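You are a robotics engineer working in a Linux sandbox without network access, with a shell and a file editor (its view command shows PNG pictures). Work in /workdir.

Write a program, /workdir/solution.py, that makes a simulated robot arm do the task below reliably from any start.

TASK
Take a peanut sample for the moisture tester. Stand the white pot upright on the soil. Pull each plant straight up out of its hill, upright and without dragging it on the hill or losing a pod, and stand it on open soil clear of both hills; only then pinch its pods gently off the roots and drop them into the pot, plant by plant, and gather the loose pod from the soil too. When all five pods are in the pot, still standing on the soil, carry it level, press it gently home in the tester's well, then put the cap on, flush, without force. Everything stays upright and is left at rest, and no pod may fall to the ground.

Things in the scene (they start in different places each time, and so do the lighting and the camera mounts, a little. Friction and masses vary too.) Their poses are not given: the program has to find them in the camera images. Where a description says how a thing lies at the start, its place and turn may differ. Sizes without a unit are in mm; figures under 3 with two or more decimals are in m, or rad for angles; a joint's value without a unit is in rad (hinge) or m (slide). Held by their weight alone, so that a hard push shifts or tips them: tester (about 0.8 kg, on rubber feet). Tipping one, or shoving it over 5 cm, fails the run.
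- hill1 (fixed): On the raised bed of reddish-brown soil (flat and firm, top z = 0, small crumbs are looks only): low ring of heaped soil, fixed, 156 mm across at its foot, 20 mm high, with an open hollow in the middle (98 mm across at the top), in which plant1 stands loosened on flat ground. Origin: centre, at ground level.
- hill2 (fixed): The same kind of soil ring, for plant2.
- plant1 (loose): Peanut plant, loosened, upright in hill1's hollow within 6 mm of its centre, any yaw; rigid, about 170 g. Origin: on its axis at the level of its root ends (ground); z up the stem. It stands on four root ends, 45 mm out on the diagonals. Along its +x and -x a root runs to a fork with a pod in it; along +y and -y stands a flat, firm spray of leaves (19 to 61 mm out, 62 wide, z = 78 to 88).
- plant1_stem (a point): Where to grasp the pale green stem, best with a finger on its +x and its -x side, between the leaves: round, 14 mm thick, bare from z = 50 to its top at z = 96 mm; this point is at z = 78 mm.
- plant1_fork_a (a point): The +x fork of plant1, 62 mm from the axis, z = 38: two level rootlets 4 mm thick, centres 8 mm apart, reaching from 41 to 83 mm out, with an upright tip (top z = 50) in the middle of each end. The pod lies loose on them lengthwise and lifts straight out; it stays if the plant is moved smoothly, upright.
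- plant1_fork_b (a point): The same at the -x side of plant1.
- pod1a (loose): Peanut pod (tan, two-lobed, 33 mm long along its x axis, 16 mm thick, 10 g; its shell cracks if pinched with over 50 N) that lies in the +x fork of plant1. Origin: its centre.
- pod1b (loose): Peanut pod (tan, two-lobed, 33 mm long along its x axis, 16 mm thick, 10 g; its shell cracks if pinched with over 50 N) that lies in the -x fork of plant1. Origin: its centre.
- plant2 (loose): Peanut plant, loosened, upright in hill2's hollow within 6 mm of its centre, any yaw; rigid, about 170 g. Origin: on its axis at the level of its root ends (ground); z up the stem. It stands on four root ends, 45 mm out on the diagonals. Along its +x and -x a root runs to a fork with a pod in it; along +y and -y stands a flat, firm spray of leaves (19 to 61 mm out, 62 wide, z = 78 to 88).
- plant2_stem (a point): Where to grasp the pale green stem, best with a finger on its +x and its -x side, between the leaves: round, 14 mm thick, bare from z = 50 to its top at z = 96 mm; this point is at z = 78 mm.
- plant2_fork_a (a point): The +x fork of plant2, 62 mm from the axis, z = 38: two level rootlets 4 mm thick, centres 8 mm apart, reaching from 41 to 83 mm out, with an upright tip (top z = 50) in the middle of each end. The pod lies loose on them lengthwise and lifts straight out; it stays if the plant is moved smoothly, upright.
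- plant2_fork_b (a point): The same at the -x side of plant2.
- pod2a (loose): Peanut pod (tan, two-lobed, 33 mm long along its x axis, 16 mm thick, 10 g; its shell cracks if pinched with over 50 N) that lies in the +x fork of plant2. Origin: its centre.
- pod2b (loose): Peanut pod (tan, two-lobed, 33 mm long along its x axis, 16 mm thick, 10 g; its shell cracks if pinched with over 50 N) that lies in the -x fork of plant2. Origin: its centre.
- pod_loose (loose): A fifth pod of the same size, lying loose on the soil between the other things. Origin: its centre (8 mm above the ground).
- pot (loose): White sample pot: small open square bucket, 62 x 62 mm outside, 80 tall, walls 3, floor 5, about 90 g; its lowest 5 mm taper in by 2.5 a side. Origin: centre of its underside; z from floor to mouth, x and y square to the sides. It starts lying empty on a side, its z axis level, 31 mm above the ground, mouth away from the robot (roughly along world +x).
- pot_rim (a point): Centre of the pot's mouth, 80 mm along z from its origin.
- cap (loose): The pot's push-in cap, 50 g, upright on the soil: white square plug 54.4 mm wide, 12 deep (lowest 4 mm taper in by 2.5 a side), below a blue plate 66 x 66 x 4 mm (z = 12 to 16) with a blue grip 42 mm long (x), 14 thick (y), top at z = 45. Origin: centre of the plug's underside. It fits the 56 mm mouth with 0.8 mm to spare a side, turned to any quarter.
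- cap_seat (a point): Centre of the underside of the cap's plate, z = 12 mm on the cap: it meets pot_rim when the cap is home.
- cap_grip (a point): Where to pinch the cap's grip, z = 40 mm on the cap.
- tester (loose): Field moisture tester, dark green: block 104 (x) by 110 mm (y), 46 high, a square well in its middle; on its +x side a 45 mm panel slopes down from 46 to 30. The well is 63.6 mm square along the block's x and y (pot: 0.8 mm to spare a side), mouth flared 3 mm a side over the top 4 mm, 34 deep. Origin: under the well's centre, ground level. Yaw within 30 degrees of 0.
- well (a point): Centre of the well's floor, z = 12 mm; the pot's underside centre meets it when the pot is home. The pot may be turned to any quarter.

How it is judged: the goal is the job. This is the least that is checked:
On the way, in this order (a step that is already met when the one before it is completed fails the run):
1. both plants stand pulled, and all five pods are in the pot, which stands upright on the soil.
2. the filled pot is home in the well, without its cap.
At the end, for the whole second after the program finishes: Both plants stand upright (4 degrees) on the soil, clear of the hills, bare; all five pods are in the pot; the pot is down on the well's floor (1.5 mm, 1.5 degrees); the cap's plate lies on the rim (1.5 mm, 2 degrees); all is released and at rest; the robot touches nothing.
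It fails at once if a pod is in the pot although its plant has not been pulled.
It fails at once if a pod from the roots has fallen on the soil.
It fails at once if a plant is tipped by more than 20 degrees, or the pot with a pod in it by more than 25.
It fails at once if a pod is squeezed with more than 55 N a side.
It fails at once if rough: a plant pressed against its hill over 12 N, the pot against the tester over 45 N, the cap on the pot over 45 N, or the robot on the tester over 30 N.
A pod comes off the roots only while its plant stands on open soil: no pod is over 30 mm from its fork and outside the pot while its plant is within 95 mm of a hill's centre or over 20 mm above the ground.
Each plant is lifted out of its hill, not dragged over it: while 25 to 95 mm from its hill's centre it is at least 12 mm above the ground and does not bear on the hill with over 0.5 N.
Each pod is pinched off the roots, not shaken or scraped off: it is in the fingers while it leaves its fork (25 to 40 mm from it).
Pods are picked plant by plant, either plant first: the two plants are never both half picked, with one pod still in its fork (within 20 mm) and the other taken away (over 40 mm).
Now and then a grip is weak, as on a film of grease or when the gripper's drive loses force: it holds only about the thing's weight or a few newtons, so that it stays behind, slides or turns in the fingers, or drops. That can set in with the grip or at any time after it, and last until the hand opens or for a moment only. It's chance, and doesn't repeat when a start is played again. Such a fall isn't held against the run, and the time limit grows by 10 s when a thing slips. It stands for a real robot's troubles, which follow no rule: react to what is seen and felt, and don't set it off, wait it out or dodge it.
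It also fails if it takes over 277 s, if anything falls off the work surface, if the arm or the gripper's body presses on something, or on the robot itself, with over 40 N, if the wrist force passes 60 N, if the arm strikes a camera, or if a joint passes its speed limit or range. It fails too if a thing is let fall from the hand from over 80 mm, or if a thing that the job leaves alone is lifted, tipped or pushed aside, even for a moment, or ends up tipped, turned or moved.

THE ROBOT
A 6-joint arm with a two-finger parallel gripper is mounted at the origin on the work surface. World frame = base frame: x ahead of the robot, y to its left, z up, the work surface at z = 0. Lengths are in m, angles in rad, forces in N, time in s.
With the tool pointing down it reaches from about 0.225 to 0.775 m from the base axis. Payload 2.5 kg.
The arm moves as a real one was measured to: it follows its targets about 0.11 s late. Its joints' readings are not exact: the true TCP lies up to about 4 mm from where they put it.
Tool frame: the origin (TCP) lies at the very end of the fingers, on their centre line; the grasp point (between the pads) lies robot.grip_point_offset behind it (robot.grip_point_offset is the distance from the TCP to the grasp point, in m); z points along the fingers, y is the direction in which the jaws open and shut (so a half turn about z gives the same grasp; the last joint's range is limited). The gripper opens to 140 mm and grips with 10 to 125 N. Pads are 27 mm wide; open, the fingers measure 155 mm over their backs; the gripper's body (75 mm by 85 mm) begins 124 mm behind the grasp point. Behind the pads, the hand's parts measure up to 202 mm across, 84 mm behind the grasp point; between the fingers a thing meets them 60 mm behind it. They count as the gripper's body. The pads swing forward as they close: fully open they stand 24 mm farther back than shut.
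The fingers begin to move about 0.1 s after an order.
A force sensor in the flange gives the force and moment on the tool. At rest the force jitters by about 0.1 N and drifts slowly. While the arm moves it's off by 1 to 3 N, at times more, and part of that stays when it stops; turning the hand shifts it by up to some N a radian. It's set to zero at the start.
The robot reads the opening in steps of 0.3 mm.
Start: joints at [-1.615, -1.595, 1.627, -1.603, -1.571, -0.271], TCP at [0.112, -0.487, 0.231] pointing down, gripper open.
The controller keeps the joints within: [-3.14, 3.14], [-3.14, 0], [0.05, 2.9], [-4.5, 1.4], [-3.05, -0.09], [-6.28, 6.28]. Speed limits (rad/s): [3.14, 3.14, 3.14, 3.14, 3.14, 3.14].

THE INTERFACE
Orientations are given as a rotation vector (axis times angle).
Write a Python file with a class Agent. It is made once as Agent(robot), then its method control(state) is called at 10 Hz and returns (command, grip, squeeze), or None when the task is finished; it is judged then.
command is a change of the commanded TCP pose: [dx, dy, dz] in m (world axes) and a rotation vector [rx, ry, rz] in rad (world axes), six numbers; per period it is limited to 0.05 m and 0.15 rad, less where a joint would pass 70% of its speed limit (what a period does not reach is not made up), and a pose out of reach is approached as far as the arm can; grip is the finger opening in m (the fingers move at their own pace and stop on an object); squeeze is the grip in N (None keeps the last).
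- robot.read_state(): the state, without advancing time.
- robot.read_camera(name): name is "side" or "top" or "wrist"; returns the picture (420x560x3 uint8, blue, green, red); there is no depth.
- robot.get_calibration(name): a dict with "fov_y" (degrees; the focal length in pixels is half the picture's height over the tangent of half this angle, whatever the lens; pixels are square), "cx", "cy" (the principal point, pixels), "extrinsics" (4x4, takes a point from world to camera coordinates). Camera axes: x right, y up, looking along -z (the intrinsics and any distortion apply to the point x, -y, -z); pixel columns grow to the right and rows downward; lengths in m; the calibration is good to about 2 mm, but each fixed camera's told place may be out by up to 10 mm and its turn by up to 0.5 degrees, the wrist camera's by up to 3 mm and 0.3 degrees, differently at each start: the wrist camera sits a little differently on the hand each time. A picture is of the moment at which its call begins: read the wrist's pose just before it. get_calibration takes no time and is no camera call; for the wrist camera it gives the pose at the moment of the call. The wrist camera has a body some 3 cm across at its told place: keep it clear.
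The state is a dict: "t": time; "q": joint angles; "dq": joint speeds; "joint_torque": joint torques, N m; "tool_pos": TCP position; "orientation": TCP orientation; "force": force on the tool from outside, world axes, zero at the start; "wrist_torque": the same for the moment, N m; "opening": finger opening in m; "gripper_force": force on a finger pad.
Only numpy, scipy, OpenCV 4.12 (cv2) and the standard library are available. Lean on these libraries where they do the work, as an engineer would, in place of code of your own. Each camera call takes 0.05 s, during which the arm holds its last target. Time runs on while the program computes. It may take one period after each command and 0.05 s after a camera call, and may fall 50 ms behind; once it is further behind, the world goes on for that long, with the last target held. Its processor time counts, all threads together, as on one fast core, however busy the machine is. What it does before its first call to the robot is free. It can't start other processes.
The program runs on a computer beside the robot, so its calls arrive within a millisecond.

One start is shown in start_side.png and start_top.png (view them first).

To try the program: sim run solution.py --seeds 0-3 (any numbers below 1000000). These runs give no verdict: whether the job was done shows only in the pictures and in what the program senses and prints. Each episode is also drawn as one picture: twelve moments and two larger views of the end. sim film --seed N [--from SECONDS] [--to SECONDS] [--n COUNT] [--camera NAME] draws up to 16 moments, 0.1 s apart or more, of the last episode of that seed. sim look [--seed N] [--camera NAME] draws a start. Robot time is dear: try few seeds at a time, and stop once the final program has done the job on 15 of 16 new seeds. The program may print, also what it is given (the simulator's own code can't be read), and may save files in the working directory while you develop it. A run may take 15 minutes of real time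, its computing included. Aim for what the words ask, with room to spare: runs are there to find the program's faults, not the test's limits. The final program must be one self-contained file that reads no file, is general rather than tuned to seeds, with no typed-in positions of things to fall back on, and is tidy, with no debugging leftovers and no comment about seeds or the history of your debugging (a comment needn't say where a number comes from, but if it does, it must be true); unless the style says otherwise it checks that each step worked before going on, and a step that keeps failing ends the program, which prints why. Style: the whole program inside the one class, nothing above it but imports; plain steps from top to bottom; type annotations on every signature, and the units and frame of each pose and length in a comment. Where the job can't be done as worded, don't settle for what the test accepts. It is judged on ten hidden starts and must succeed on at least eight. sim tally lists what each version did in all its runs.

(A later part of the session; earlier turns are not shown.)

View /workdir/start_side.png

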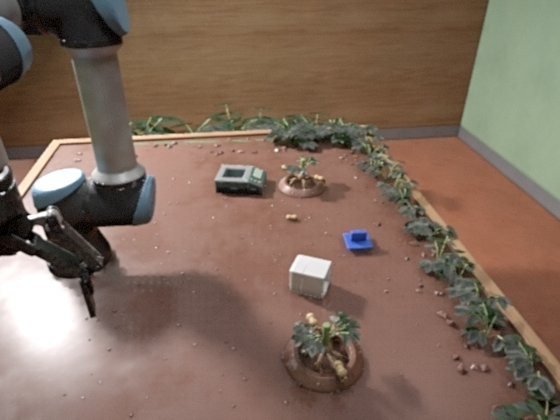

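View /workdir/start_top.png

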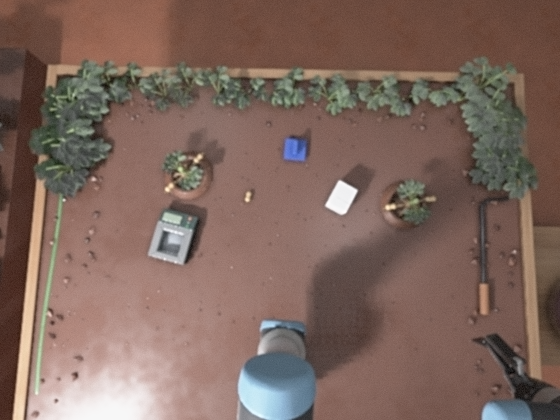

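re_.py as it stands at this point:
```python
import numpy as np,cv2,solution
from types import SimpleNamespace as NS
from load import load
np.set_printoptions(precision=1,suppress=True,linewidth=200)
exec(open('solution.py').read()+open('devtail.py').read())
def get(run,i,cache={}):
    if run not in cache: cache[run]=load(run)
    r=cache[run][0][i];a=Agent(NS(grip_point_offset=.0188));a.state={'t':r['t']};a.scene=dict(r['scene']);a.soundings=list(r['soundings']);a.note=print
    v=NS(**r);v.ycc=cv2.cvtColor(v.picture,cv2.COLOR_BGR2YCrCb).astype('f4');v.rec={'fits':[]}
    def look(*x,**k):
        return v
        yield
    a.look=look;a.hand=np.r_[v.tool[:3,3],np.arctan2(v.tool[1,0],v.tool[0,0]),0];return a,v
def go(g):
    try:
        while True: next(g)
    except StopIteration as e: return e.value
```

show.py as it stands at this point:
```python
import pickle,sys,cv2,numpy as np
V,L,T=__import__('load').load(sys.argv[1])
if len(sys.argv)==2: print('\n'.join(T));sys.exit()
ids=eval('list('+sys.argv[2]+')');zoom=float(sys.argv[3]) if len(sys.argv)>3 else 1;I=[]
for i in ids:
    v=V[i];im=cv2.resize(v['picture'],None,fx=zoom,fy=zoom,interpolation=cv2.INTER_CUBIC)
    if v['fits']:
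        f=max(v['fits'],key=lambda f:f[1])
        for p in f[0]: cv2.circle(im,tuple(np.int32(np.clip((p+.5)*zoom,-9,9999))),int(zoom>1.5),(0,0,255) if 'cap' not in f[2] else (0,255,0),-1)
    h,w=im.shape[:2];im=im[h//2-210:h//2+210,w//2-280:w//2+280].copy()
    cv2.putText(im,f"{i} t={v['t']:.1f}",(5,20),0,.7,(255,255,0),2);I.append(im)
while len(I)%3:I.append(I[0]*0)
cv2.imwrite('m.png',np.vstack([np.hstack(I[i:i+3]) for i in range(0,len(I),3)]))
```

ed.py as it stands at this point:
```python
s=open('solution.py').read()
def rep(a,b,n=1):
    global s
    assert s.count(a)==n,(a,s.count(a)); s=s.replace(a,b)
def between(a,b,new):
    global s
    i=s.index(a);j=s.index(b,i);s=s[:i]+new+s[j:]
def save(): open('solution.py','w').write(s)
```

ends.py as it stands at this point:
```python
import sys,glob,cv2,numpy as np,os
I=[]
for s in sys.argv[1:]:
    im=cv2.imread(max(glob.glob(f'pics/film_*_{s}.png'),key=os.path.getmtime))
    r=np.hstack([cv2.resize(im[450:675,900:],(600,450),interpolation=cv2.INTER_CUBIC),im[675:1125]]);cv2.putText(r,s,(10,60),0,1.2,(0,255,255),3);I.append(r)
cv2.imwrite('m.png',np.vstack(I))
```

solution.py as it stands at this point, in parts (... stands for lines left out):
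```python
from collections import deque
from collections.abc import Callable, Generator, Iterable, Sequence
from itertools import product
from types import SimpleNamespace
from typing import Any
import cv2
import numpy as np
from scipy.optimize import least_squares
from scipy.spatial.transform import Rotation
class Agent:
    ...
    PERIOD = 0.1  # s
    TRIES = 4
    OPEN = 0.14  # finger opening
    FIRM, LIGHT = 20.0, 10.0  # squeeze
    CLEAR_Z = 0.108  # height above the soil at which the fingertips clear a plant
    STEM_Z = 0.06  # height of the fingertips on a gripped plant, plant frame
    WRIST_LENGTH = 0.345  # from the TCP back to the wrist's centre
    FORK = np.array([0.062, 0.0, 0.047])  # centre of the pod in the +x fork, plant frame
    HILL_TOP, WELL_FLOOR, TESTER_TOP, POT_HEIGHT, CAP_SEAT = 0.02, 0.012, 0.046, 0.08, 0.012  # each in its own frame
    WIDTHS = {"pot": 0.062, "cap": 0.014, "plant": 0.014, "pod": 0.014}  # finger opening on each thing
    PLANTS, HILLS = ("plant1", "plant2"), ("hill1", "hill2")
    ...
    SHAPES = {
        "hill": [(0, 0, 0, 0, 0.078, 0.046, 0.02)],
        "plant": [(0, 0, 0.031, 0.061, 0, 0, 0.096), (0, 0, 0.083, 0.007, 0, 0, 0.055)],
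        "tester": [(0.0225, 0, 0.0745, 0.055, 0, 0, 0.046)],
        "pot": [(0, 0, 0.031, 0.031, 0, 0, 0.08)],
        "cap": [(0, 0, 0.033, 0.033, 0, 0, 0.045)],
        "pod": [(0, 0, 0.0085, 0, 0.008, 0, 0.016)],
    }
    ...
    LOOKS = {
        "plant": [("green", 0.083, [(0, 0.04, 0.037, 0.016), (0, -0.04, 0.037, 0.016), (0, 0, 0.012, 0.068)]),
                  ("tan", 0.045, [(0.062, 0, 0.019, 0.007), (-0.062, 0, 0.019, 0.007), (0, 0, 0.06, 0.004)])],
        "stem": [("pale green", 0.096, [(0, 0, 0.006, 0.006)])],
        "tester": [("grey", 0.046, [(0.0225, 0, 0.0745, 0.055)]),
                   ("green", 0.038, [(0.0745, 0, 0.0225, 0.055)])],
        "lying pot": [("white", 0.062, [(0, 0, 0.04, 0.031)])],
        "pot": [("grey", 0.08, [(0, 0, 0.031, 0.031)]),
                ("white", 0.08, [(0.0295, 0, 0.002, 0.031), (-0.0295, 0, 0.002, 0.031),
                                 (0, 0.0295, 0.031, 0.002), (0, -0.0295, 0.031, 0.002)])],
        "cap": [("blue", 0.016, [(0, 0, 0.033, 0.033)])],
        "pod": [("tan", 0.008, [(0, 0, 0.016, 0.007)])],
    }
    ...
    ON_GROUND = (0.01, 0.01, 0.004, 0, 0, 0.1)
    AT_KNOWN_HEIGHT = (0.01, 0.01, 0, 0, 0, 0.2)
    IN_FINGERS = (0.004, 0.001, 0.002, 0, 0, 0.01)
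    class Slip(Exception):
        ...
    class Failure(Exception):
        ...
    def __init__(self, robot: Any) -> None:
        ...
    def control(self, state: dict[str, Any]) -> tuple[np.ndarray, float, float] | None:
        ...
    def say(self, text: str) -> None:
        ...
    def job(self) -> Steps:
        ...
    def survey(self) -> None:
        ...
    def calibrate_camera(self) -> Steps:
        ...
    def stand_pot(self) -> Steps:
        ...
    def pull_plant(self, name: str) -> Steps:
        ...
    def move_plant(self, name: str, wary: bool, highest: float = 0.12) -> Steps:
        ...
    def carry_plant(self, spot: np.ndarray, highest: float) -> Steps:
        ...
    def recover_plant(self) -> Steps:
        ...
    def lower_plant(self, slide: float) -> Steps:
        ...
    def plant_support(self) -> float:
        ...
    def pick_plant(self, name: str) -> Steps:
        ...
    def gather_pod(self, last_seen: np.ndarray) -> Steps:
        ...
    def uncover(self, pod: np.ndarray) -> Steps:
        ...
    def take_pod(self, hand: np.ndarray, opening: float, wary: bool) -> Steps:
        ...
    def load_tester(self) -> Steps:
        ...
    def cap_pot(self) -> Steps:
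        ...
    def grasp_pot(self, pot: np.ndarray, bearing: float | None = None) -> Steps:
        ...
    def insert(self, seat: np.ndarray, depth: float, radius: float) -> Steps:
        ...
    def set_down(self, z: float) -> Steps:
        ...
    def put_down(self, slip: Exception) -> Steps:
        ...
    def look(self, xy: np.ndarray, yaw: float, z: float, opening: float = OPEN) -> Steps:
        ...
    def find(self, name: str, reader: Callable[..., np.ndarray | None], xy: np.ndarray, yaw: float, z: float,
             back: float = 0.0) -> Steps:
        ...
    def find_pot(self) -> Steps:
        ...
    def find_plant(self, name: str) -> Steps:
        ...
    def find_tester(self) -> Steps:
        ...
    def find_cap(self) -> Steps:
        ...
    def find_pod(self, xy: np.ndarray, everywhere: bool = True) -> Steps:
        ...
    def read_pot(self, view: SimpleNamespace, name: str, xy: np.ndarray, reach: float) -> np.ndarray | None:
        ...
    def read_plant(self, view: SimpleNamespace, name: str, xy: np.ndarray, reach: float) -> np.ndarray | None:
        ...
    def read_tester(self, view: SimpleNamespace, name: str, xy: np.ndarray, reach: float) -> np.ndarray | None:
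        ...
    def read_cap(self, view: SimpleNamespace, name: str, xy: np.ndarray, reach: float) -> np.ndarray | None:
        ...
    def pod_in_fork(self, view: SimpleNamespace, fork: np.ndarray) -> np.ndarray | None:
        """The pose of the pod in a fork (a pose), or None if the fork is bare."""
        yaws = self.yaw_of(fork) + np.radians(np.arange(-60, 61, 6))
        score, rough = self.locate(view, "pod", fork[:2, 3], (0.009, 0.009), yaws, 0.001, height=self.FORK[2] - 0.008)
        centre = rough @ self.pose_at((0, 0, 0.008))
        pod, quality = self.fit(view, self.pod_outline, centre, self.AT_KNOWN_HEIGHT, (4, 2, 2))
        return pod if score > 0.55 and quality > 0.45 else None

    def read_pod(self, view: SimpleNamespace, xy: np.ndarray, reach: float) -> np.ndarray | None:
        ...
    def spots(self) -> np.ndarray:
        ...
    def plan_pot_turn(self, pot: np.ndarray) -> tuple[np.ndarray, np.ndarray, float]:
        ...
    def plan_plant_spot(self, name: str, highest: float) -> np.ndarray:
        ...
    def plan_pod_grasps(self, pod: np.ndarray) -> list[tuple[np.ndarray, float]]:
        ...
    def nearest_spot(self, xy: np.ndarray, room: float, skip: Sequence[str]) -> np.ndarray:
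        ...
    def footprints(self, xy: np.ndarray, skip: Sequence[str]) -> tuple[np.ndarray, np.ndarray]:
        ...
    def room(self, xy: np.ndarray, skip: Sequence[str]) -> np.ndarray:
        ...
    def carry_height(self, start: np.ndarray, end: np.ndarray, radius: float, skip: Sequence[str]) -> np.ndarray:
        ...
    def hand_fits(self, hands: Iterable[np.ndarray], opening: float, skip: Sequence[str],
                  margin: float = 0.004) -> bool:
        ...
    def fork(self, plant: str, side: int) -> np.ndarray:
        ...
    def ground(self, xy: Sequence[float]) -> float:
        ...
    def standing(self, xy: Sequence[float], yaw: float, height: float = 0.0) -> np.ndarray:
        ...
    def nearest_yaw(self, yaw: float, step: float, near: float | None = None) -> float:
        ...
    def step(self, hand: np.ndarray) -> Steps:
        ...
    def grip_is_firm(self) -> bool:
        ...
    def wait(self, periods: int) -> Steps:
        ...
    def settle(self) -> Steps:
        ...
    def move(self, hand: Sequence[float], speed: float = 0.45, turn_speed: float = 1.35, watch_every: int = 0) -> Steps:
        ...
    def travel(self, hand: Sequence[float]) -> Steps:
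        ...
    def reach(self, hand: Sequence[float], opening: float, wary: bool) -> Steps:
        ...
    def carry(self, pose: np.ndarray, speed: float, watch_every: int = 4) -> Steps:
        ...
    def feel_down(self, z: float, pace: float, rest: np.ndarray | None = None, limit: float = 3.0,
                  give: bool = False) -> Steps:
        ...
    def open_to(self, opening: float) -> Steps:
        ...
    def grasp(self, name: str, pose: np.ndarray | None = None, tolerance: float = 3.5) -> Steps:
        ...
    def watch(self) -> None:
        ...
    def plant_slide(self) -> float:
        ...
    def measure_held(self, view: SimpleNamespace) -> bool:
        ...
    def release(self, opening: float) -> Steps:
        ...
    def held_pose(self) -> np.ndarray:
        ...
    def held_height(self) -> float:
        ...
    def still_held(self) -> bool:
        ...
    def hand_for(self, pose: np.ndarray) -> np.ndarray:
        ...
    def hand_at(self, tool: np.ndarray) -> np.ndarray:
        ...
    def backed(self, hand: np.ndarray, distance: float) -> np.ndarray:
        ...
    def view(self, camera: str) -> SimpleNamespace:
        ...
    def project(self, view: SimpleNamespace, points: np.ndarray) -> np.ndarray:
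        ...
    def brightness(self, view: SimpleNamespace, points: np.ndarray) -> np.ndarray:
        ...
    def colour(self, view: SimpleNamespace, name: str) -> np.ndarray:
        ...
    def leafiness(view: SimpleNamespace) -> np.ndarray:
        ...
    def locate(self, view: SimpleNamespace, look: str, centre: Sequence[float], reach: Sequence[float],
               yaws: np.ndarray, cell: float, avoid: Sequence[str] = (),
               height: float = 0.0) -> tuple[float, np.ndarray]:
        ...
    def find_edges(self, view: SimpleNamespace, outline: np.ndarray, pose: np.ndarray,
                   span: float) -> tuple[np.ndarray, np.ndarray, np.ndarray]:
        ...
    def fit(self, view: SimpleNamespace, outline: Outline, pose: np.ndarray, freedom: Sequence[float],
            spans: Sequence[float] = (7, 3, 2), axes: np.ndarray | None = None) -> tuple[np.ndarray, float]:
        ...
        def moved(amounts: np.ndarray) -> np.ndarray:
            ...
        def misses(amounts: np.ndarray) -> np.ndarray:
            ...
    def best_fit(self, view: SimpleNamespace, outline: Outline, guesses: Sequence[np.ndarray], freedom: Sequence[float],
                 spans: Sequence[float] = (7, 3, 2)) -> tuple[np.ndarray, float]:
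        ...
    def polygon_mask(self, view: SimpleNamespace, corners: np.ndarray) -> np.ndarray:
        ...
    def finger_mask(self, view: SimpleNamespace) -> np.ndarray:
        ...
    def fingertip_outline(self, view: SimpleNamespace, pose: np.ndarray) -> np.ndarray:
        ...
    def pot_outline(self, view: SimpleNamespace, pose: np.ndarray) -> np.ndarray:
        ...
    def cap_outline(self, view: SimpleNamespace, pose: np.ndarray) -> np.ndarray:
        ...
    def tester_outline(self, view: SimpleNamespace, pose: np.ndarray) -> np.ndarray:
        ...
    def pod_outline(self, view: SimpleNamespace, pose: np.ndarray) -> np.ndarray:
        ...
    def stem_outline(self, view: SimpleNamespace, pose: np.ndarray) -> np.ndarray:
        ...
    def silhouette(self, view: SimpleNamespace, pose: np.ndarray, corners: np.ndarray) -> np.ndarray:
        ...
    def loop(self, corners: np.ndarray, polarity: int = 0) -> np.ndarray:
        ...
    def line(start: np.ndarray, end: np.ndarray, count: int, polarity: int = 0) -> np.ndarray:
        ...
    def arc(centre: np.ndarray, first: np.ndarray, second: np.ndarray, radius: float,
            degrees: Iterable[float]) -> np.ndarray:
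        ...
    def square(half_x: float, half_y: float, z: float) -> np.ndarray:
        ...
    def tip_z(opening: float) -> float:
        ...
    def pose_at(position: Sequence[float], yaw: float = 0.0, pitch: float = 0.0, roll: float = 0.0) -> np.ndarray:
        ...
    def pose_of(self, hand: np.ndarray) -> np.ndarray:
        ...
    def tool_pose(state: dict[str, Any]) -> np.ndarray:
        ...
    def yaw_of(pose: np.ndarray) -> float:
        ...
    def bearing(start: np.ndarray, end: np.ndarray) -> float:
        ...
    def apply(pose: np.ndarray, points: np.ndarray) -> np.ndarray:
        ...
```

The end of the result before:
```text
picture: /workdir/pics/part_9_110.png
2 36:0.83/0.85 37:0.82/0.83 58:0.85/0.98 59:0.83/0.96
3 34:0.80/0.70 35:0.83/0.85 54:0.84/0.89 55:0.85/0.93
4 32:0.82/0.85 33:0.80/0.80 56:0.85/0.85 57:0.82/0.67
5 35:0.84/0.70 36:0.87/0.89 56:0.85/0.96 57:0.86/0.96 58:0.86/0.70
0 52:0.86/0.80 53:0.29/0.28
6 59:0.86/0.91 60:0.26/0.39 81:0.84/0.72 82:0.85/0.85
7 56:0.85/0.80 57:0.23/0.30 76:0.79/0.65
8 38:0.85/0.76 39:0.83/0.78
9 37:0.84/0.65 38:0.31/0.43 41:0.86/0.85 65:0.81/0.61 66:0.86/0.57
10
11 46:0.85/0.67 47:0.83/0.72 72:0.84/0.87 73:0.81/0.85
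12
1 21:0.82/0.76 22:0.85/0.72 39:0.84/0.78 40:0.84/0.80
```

```bash
cd /workdir && python3 - <<'P'
from re_ import *
im=cv2.imread('pics/part_9_110.png');print(im.shape)
im=cv2.resize(im[:im.shape[1]*3//4] if im.shape[0]<1000 and im.shape[1]<700 else im[:450,:600],(560,420),interpolation=cv2.INTER_AREA) 
cv2.imwrite('m.png',cv2.resize(im[100:320,170:390],None,fx=4,fy=4,interpolation=cv2.INTER_CUBIC));cv2.imwrite('w110.png',im)
P
python3 show.py 9 '[65,66,38]' 5; cp m.png m0.png; python3 -c "
import cv2;im=cv2.imread('w110.png');cv2.imwrite('m.png',cv2.resize(im[100:320,170:390],None,fx=4,fy=4,interpolation=cv2.INTER_CUBIC))"
```

View /workdir/m.png

View /workdir/m0.png

```text
(450, 1200, 3)
```

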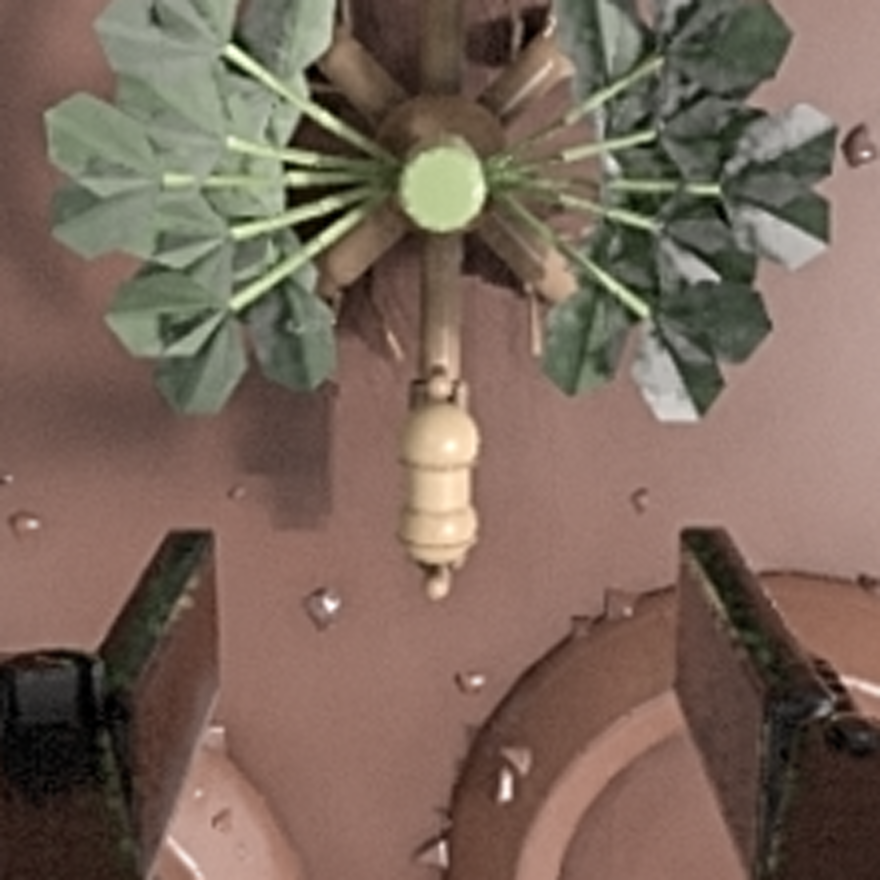

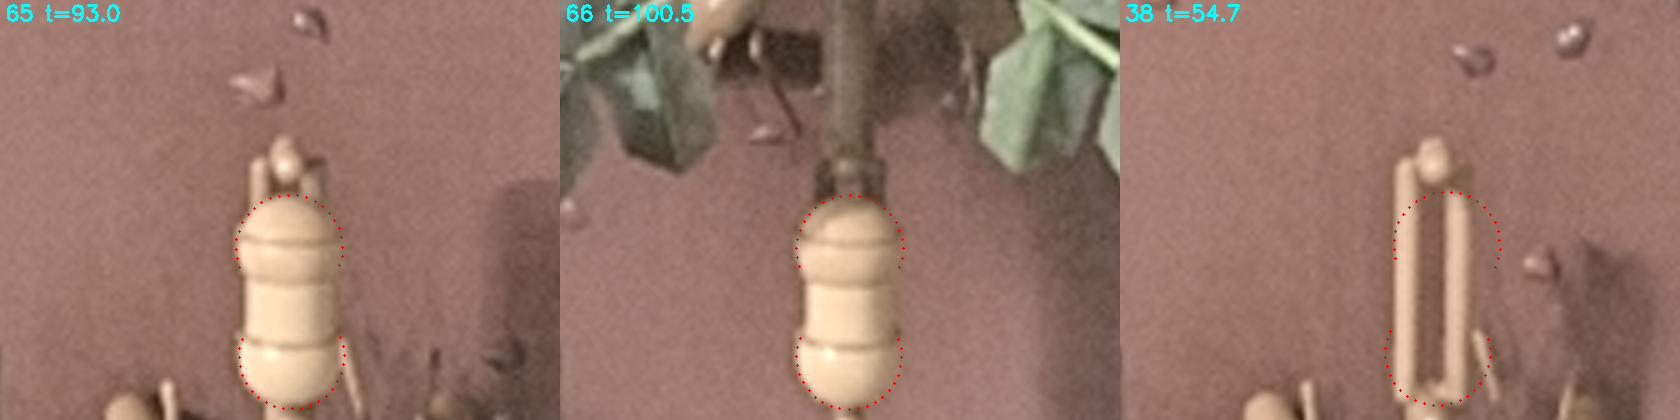

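```bash
cd /workdir && python3 - <<'P'
from re_ import *
a,v=get('9',66)
f=[f for f in v.fits if f[2]=='pod_outline'][0]
v.picture=cv2.imread('w110.png');v.ycc=cv2.cvtColor(v.picture,cv2.COLOR_BGR2YCrCb).astype('f4')
print(a.pod_in_fork(v,f[3]))
for run in "2 3 4 5 9 11".split():
    for r in load(run)[0]:
        for f in r['fits']:
            if f[2]=='pod_outline' and abs(r['opening']-.07)<.01: print(run,round(f[1],2),(f[3]-f[4])[:2,3]*1e3,round(np.degrees(a.yaw_of(f[3])-a.yaw_of(f[4]))),end='; ')
P
```

```text
   locate pod 0.82 [494.   23.3  38.1] -0
   fit pod q=0.50  [495.   23.5  46.1] yaw -0.3 z [  0.   0. 100.]
[[ 1.   0.   0.   0.5]
 [-0.   1.   0.   0. ]
 [ 0.   0.   1.   0. ]
 [ 0.   0.   0.   1. ]]
2 0.85 [-0.  -0.5] -360; 2 0.83 [-0.9  0.1] 0; 2 0.98 [ 0.2 -0.2] 0; 2 0.96 [-0.9 -1.8] 1; 3 0.7 [-0.3  0.1] -6; 3 0.85 [-0.2 -0.3] 0; 3 0.89 [-0.4 -1.4] 1; 3 0.93 [ 0.  -0.2] 0; 4 0.85 [-0.3 -0.7] 0; 4 0.8 [ 0.2 -0.6] 0; 4 0.85 [-0.1 -0.7] 0; 4 0.67 [-0.5  0.2] 6; 5 0.7 [-1.7 -0.8] 0; 5 0.89 [0.5 0.2] 0; 5 0.96 [0.  0.2] 0; 5 0.96 [ 0.5 -0.1] 1; 5 0.7 [-0.5 -0.9] 1; 9 0.65 [-0.  -0.3] -1; 9 0.43 [ 2.3 -0.3] -4; 9 0.85 [ 0.8 -0.4] -1; 9 0.61 [-1.  -0.7] 1; 9 0.57 [-0.1 -0.6] 0; 11 0.67 [0.2 0.2] 0; 11 0.72 [-1.1 -0.2] 1; 11 0.87 [-0.7 -0.9] 0; 11 0.85 [-0.4 -0.4] 0;
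```

```bash
cd /workdir && python3 - <<'P'
from re_ import *
for run in "2 3 4 5 0 6 7 8 9 10 11 12 1".split():
    V,L,T=load(run)
    for i,r in enumerate(V):
        F=[f for f in r['fits'] if f[2]=='pod_outline']
        if not F: continue
        a,v=get(run,i);a.note=lambda x:0;f=max(F,key=lambda f:f[1]);arc=a.arc;o=''
        k=[j for j,t in enumerate(T) if t.endswith(f'view {i}')][0]
        for R in (.008,.0077,.0074):
            a.arc=lambda c,x,y,r,d:arc(c,x,y,R,d)
            o+=' %.2f'%a.fit(v,a.pod_outline,f[4],a.AT_KNOWN_HEIGHT,(4,2,2))[1]
        if float(T[k+1].split()[3])>.45: print(run,i,'fork' if r['opening']<.1 else 'loose',T[k+1].split()[3],o)
P
```

```text
2 12 loose 0.89  0.96 0.93 0.65
2 36 fork 0.83  0.85 0.89 0.67
2 37 fork 0.82  0.83 0.87 0.59
2 58 fork 0.85  0.98 0.91 0.48
2 59 fork 0.83  0.96 0.85 0.67
3 12 loose 0.89  0.87 0.78 0.65
3 34 fork 0.80  0.70 0.70 0.74
3 35 fork 0.83  0.85 0.74 0.70
3 54 fork 0.84  0.89 0.83 0.63
3 55 fork 0.85  0.93 0.76 0.52
4 12 loose 0.88  0.91 0.83 0.67
4 32 fork 0.82  0.85 0.70 0.61
4 33 fork 0.80  0.80 0.61 0.57
4 56 fork 0.85  0.85 0.63 0.63
4 57 fork 0.82  0.67 0.70 0.67
5 12 loose 0.89  0.91 0.83 0.67
5 35 fork 0.84  0.70 0.67 0.74
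5 36 fork 0.87  0.89 0.85 0.65
5 56 fork 0.85  0.96 0.87 0.46
5 57 fork 0.86  0.96 0.91 0.48
5 58 fork 0.86  0.70 0.72 0.72
0 15 loose 0.88  0.89 0.93 0.72
0 16 loose 0.78  0.83 0.80 0.63
0 17 loose 0.75  0.76 0.89 0.65
0 25 loose 0.88  0.89 0.83 0.70
0 52 fork 0.86  0.76 0.76 0.74
0 55 loose 0.82  0.70 0.61 0.61
0 56 loose 0.81  0.63 0.67 0.59
0 58 loose 0.52  0.59 0.52 0.59
0 65 loose 0.87  0.74 0.85 0.87
0 66 loose 0.86  0.91 0.93 0.74
0 67 loose 0.85  0.91 0.87 0.59
0 68 loose 0.85  0.91 0.87 0.76
0 69 loose 0.85  0.91 0.87 0.76
0 70 loose 0.85  0.89 0.87 0.72
6 17 loose 0.87  0.93 0.80 0.67
6 59 fork 0.86  0.91 0.80 0.63
6 61 loose 0.49  0.54 0.48 0.43
6 62 loose 0.86  1.00 1.00 0.78
6 63 loose 0.89  1.00 0.83 0.48
6 81 fork 0.84  0.72 0.61 0.59
6 82 fork 0.85  0.85 0.72 0.48
7 15 loose 0.87  0.87 0.83 0.65
7 56 fork 0.85  0.80 0.78 0.80
7 58 loose 0.83  0.93 0.91 0.61
7 75 loose 0.88  0.89 0.93 0.72
7 76 fork 0.79  0.65 0.74 0.65
8 12 loose 0.88  0.87 1.00 0.83
8 38 fork 0.85  0.76 0.78 0.72
8 39 fork 0.83  0.78 0.70 0.65
9 12 loose 0.86  0.91 0.96 0.74
9 13 loose 0.86  0.91 0.91 0.80
9 14 loose 0.87  0.93 0.93 0.72
9 37 fork 0.84  0.65 0.70 0.80
9 39 loose 0.83  0.96 1.00 0.91
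9 40 loose 0.80  0.96 0.96 0.74
9 41 fork 0.86  0.85 0.89 0.72
9 65 fork 0.81  0.61 0.74 0.80
9 66 fork 0.86  0.57 0.67 0.74
11 15 loose 0.89  0.85 0.80 0.74
11 46 fork 0.85  0.65 0.61 0.63
11 47 fork 0.83  0.70 0.85 0.67
11 72 fork 0.84  0.87 0.67 0.52
11 73 fork 0.81  0.83 0.72 0.65
1 9 loose 0.88  0.83 0.98 0.78
1 21 fork 0.82  0.76 0.74 0.61
1 22 fork 0.85  0.72 0.74 0.70
1 39 fork 0.84  0.78 0.61 0.59
1 40 fork 0.84  0.80 0.74 0.57
1 41 loose 0.88  0.96 1.00 0.80
1 42 loose 0.88  0.89 0.98 0.80
```

```bash
cd /workdir && python3 - <<'P'
from ed import *
rep('''        centre = rough @ self.pose_at((0, 0, 0.008))
        pod, quality''','''        if score < 0.55:
            return None
        centre = rough @ self.pose_at((0, 0, 0.008))
        pod, quality''')
rep('return pod if score > 0.55 and quality > 0.45 else None','return pod if quality > 0.45 else centre')
save()
P
python3 ends.py 110 111 112 113; sim film --seed 111 --from 73 --to 81 --n 12 --camera wrist; sim film --seed 112 --from 33 --to 40.5 --n 12 --camera wrist; python3 -c "
import cv2,numpy as np;cv2.imwrite('m0.png',np.vstack([cv2.imread('pics/part_10_111.png'),cv2.imread('pics/part_11_112.png')]))"
```

View /workdir/m.png

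View /workdir/m0.png

```text
picture: /workdir/pics/part_10_111.png
picture: /workdir/pics/part_11_112.png
```

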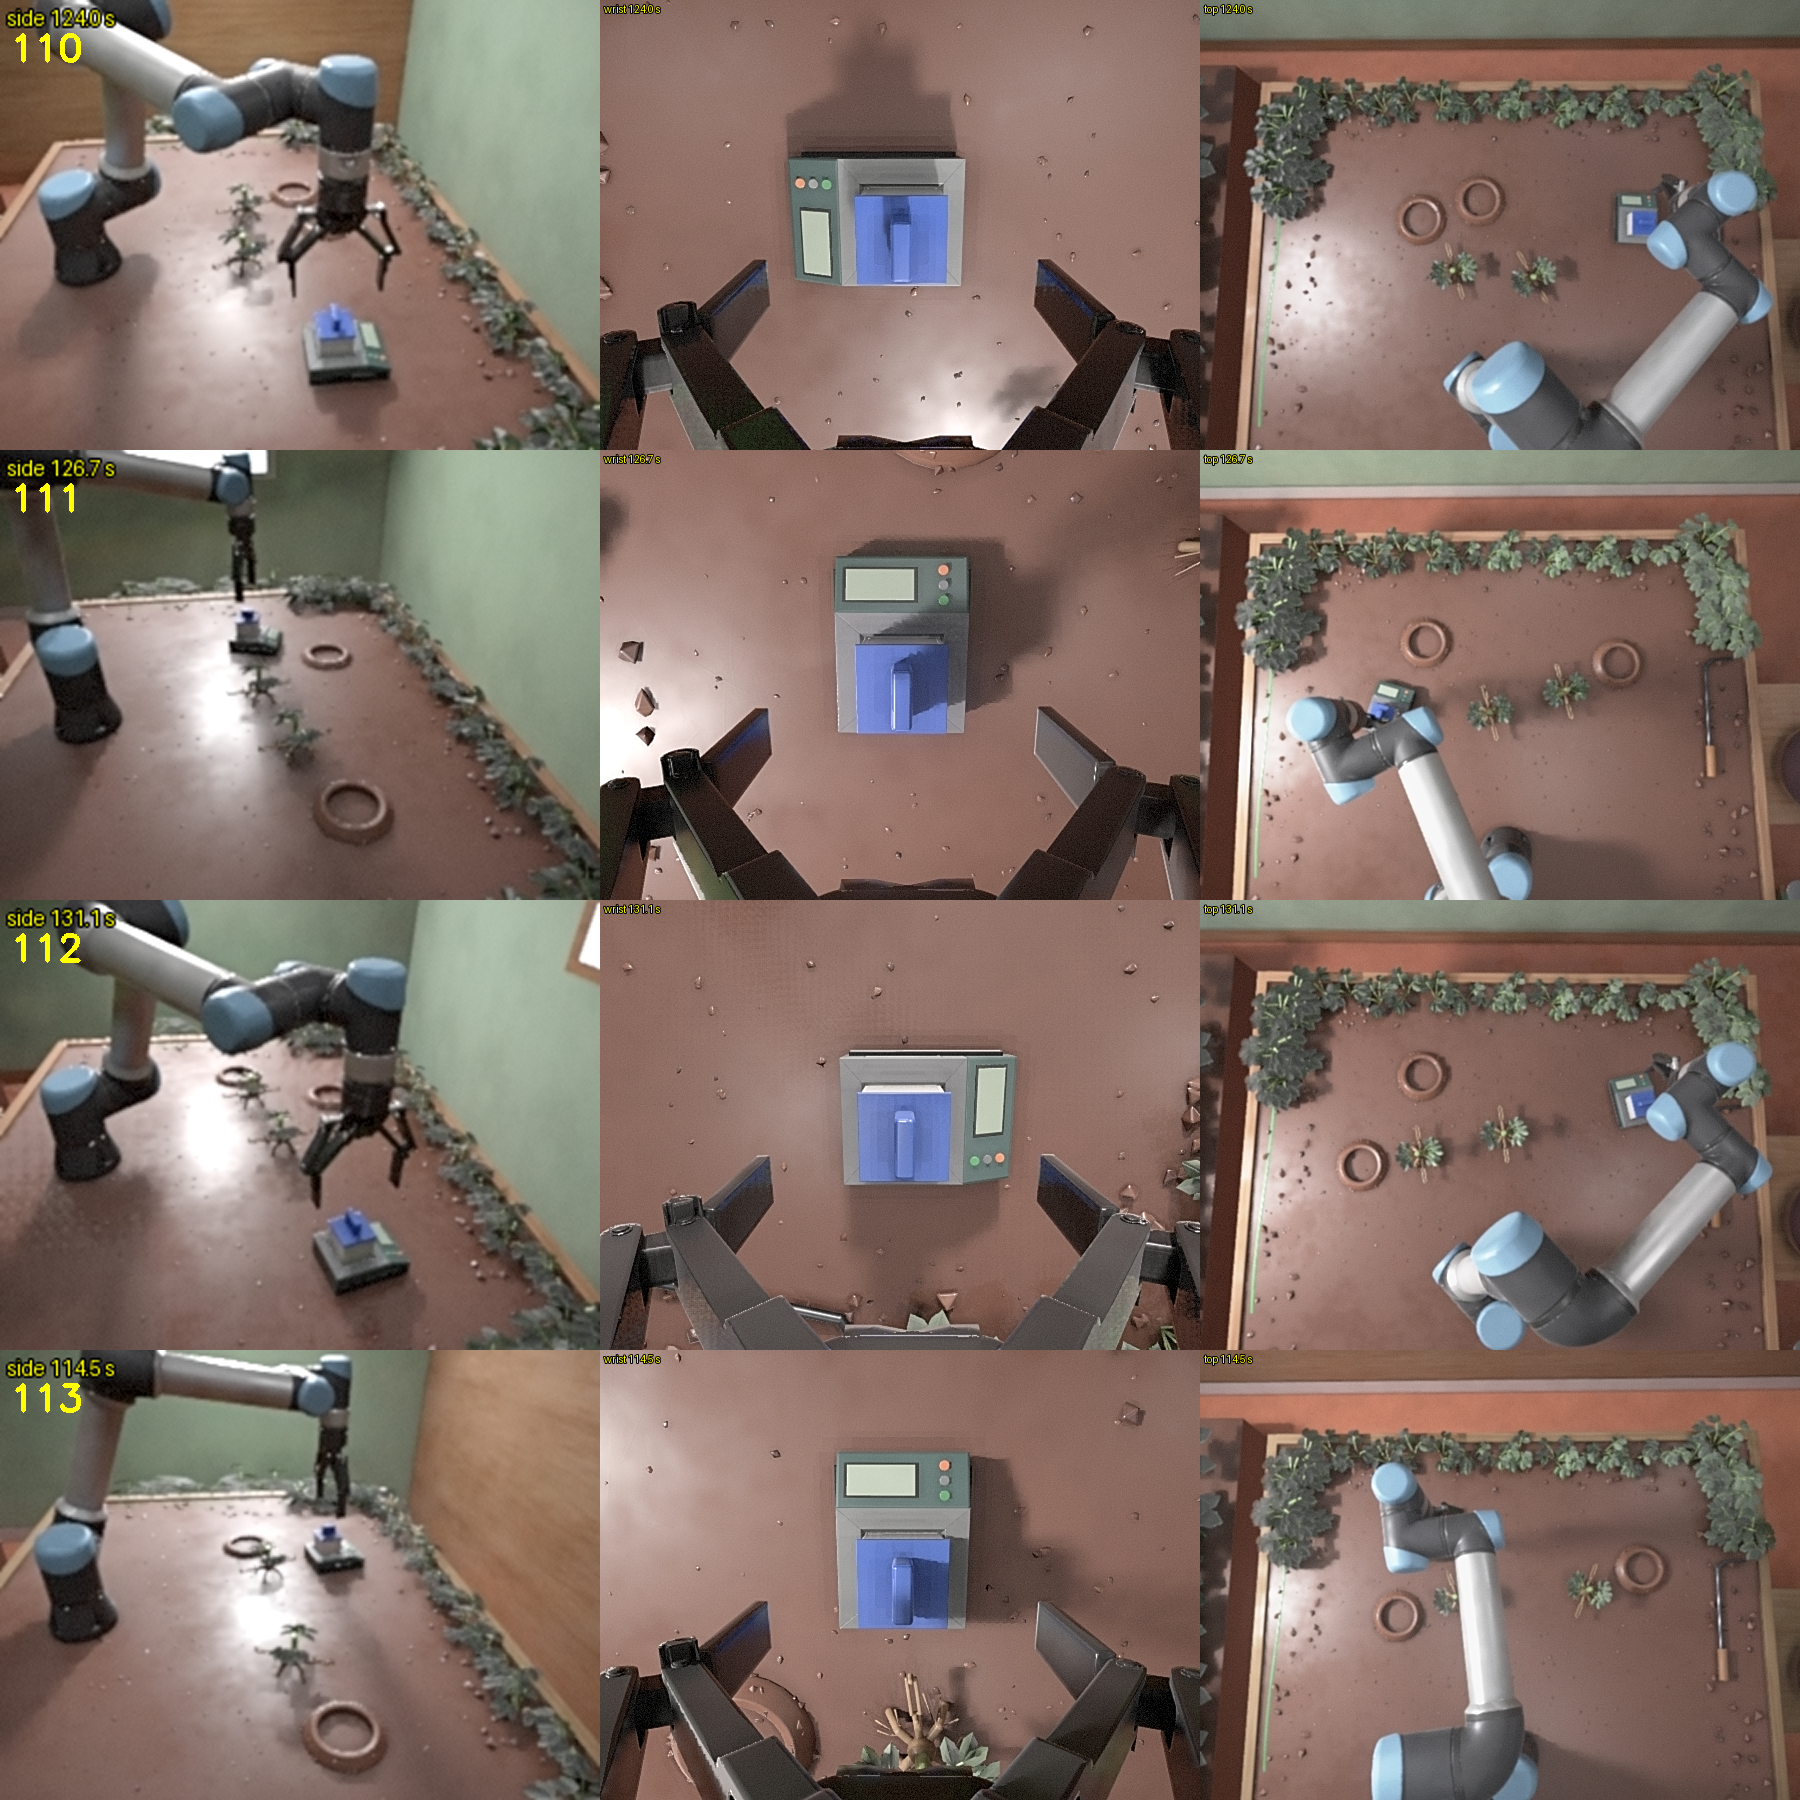

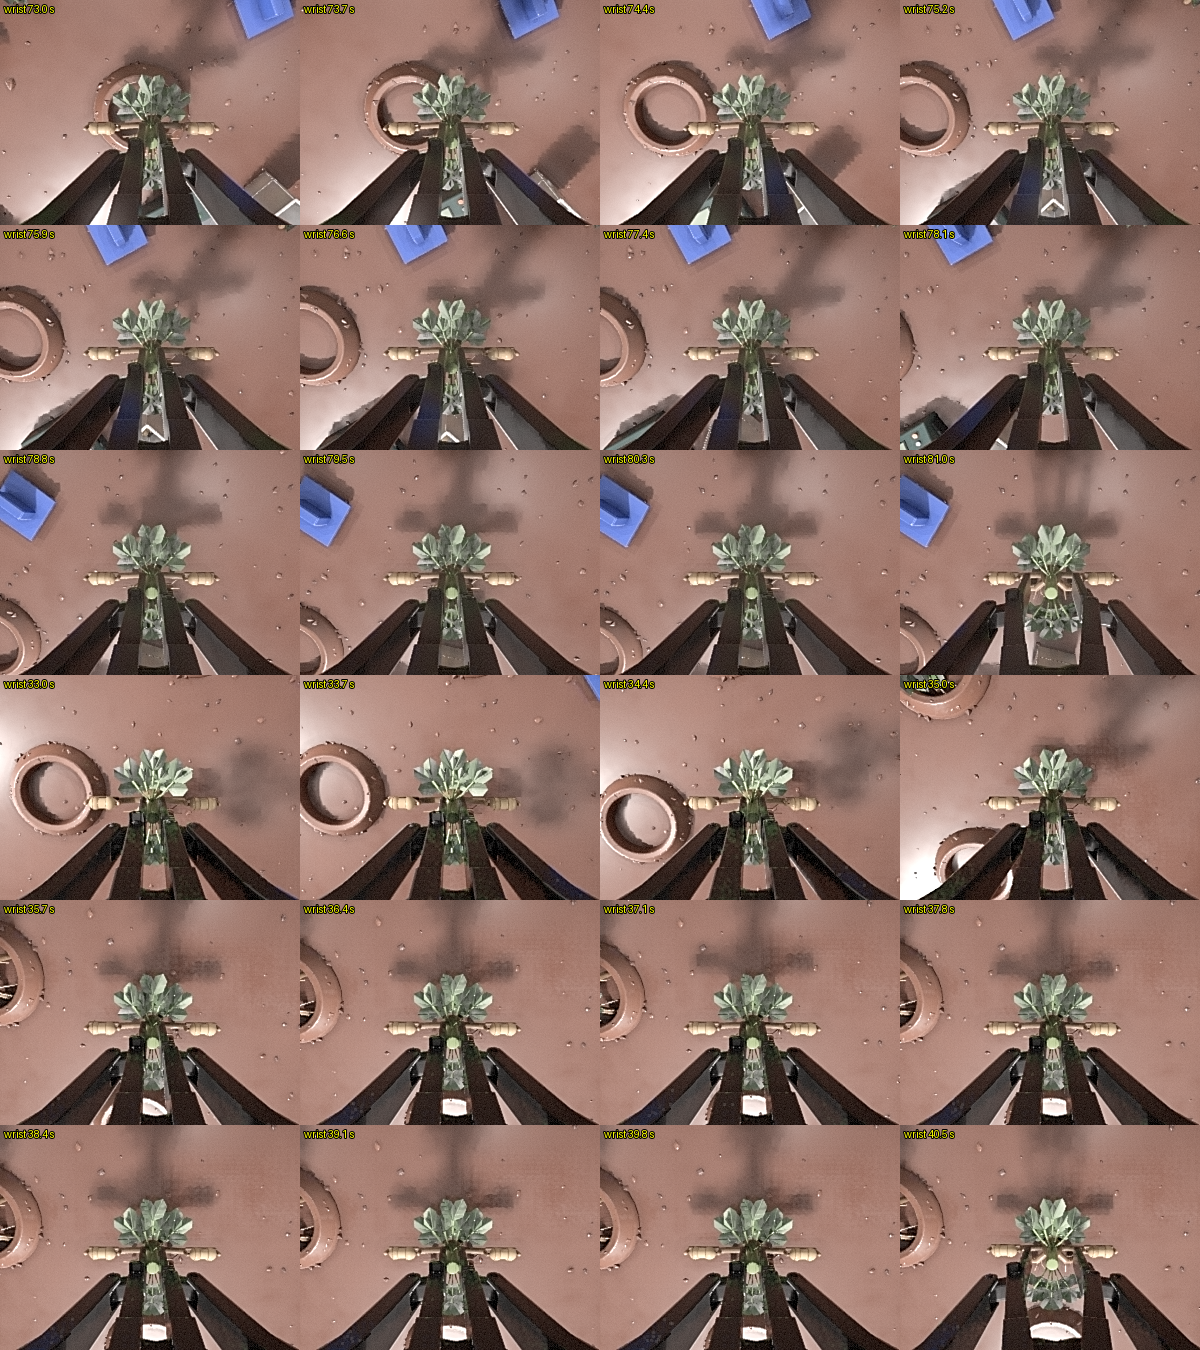

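```bash
cd /workdir && md5sum solution.py && sim run solution.py --seeds 114-117 2>&1 | tee f114.txt | grep -v "is in the pot\|stands on open"; python3 ends.py 114 115 116 117
```

View /workdir/m.png

```text
95b3541d3878d4beed450d22e3020794  solution.py
seed 114: ran (132.6 s, 4.1 s of it while the program computed)
  peaks (forces smoothed over 0.04 s; joint_speed as a share of its limit): {'wrist_N': 9.26, 'joint_speed': 0.54}
  printed:
      16.5 s  the pot stands upright
      31.7 s  plant1 has slipped in the fingers
      63.6 s  the grip on plant2 has gone weak
     108.5 s  the pot is home in the well
     131.2 s  the cap is on
     131.2 s  done: five pods in the capped pot, home in the tester
seed 115: ran (133.27 s, 3.87 s of it while the program computed)
  peaks (forces smoothed over 0.04 s; joint_speed as a share of its limit): {'wrist_N': 21.61, 'joint_speed': 0.53}
  printed:
      17.9 s  the pot stands upright
      92.7 s  the grip on pot has gone weak; putting it down to start again
     103.4 s  pot catches on the way in; putting it down to start again
     118.9 s  the pot is home in the well
     131.9 s  the cap is on
     131.9 s  done: five pods in the capped pot, home in the tester
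seed 116: ran (123.12 s, 2.42 s of it while the program computed)
  peaks (forces smoothed over 0.04 s; joint_speed as a share of its limit): {'wrist_N': 9.08, 'joint_speed': 0.41}
  printed:
      16.7 s  the pot stands upright
      68.4 s  plant2 has slipped in the fingers
     107.6 s  the pot is home in the well
     121.8 s  the cap is on
     121.8 s  done: five pods in the capped pot, home in the tester
seed 117: ran (123.1 s, 2.0 s of it while the program computed)
  peaks (forces smoothed over 0.04 s; joint_speed as a share of its limit): {'wrist_N': 10.66, 'joint_speed': 0.42}
  printed:
      15.2 s  the pot stands upright
     108.8 s  the pot is home in the well
     121.8 s  the cap is on
     121.8 s  done: five pods in the capped pot, home in the tester
seed 114 drawn, picture: /workdir/pics/film_88_114.png
seed 115 drawn, picture: /workdir/pics/film_88_115.png
seed 116 drawn, picture: /workdir/pics/film_88_116.png
seed 117 drawn, picture: /workdir/pics/film_88_117.png
4 run
```

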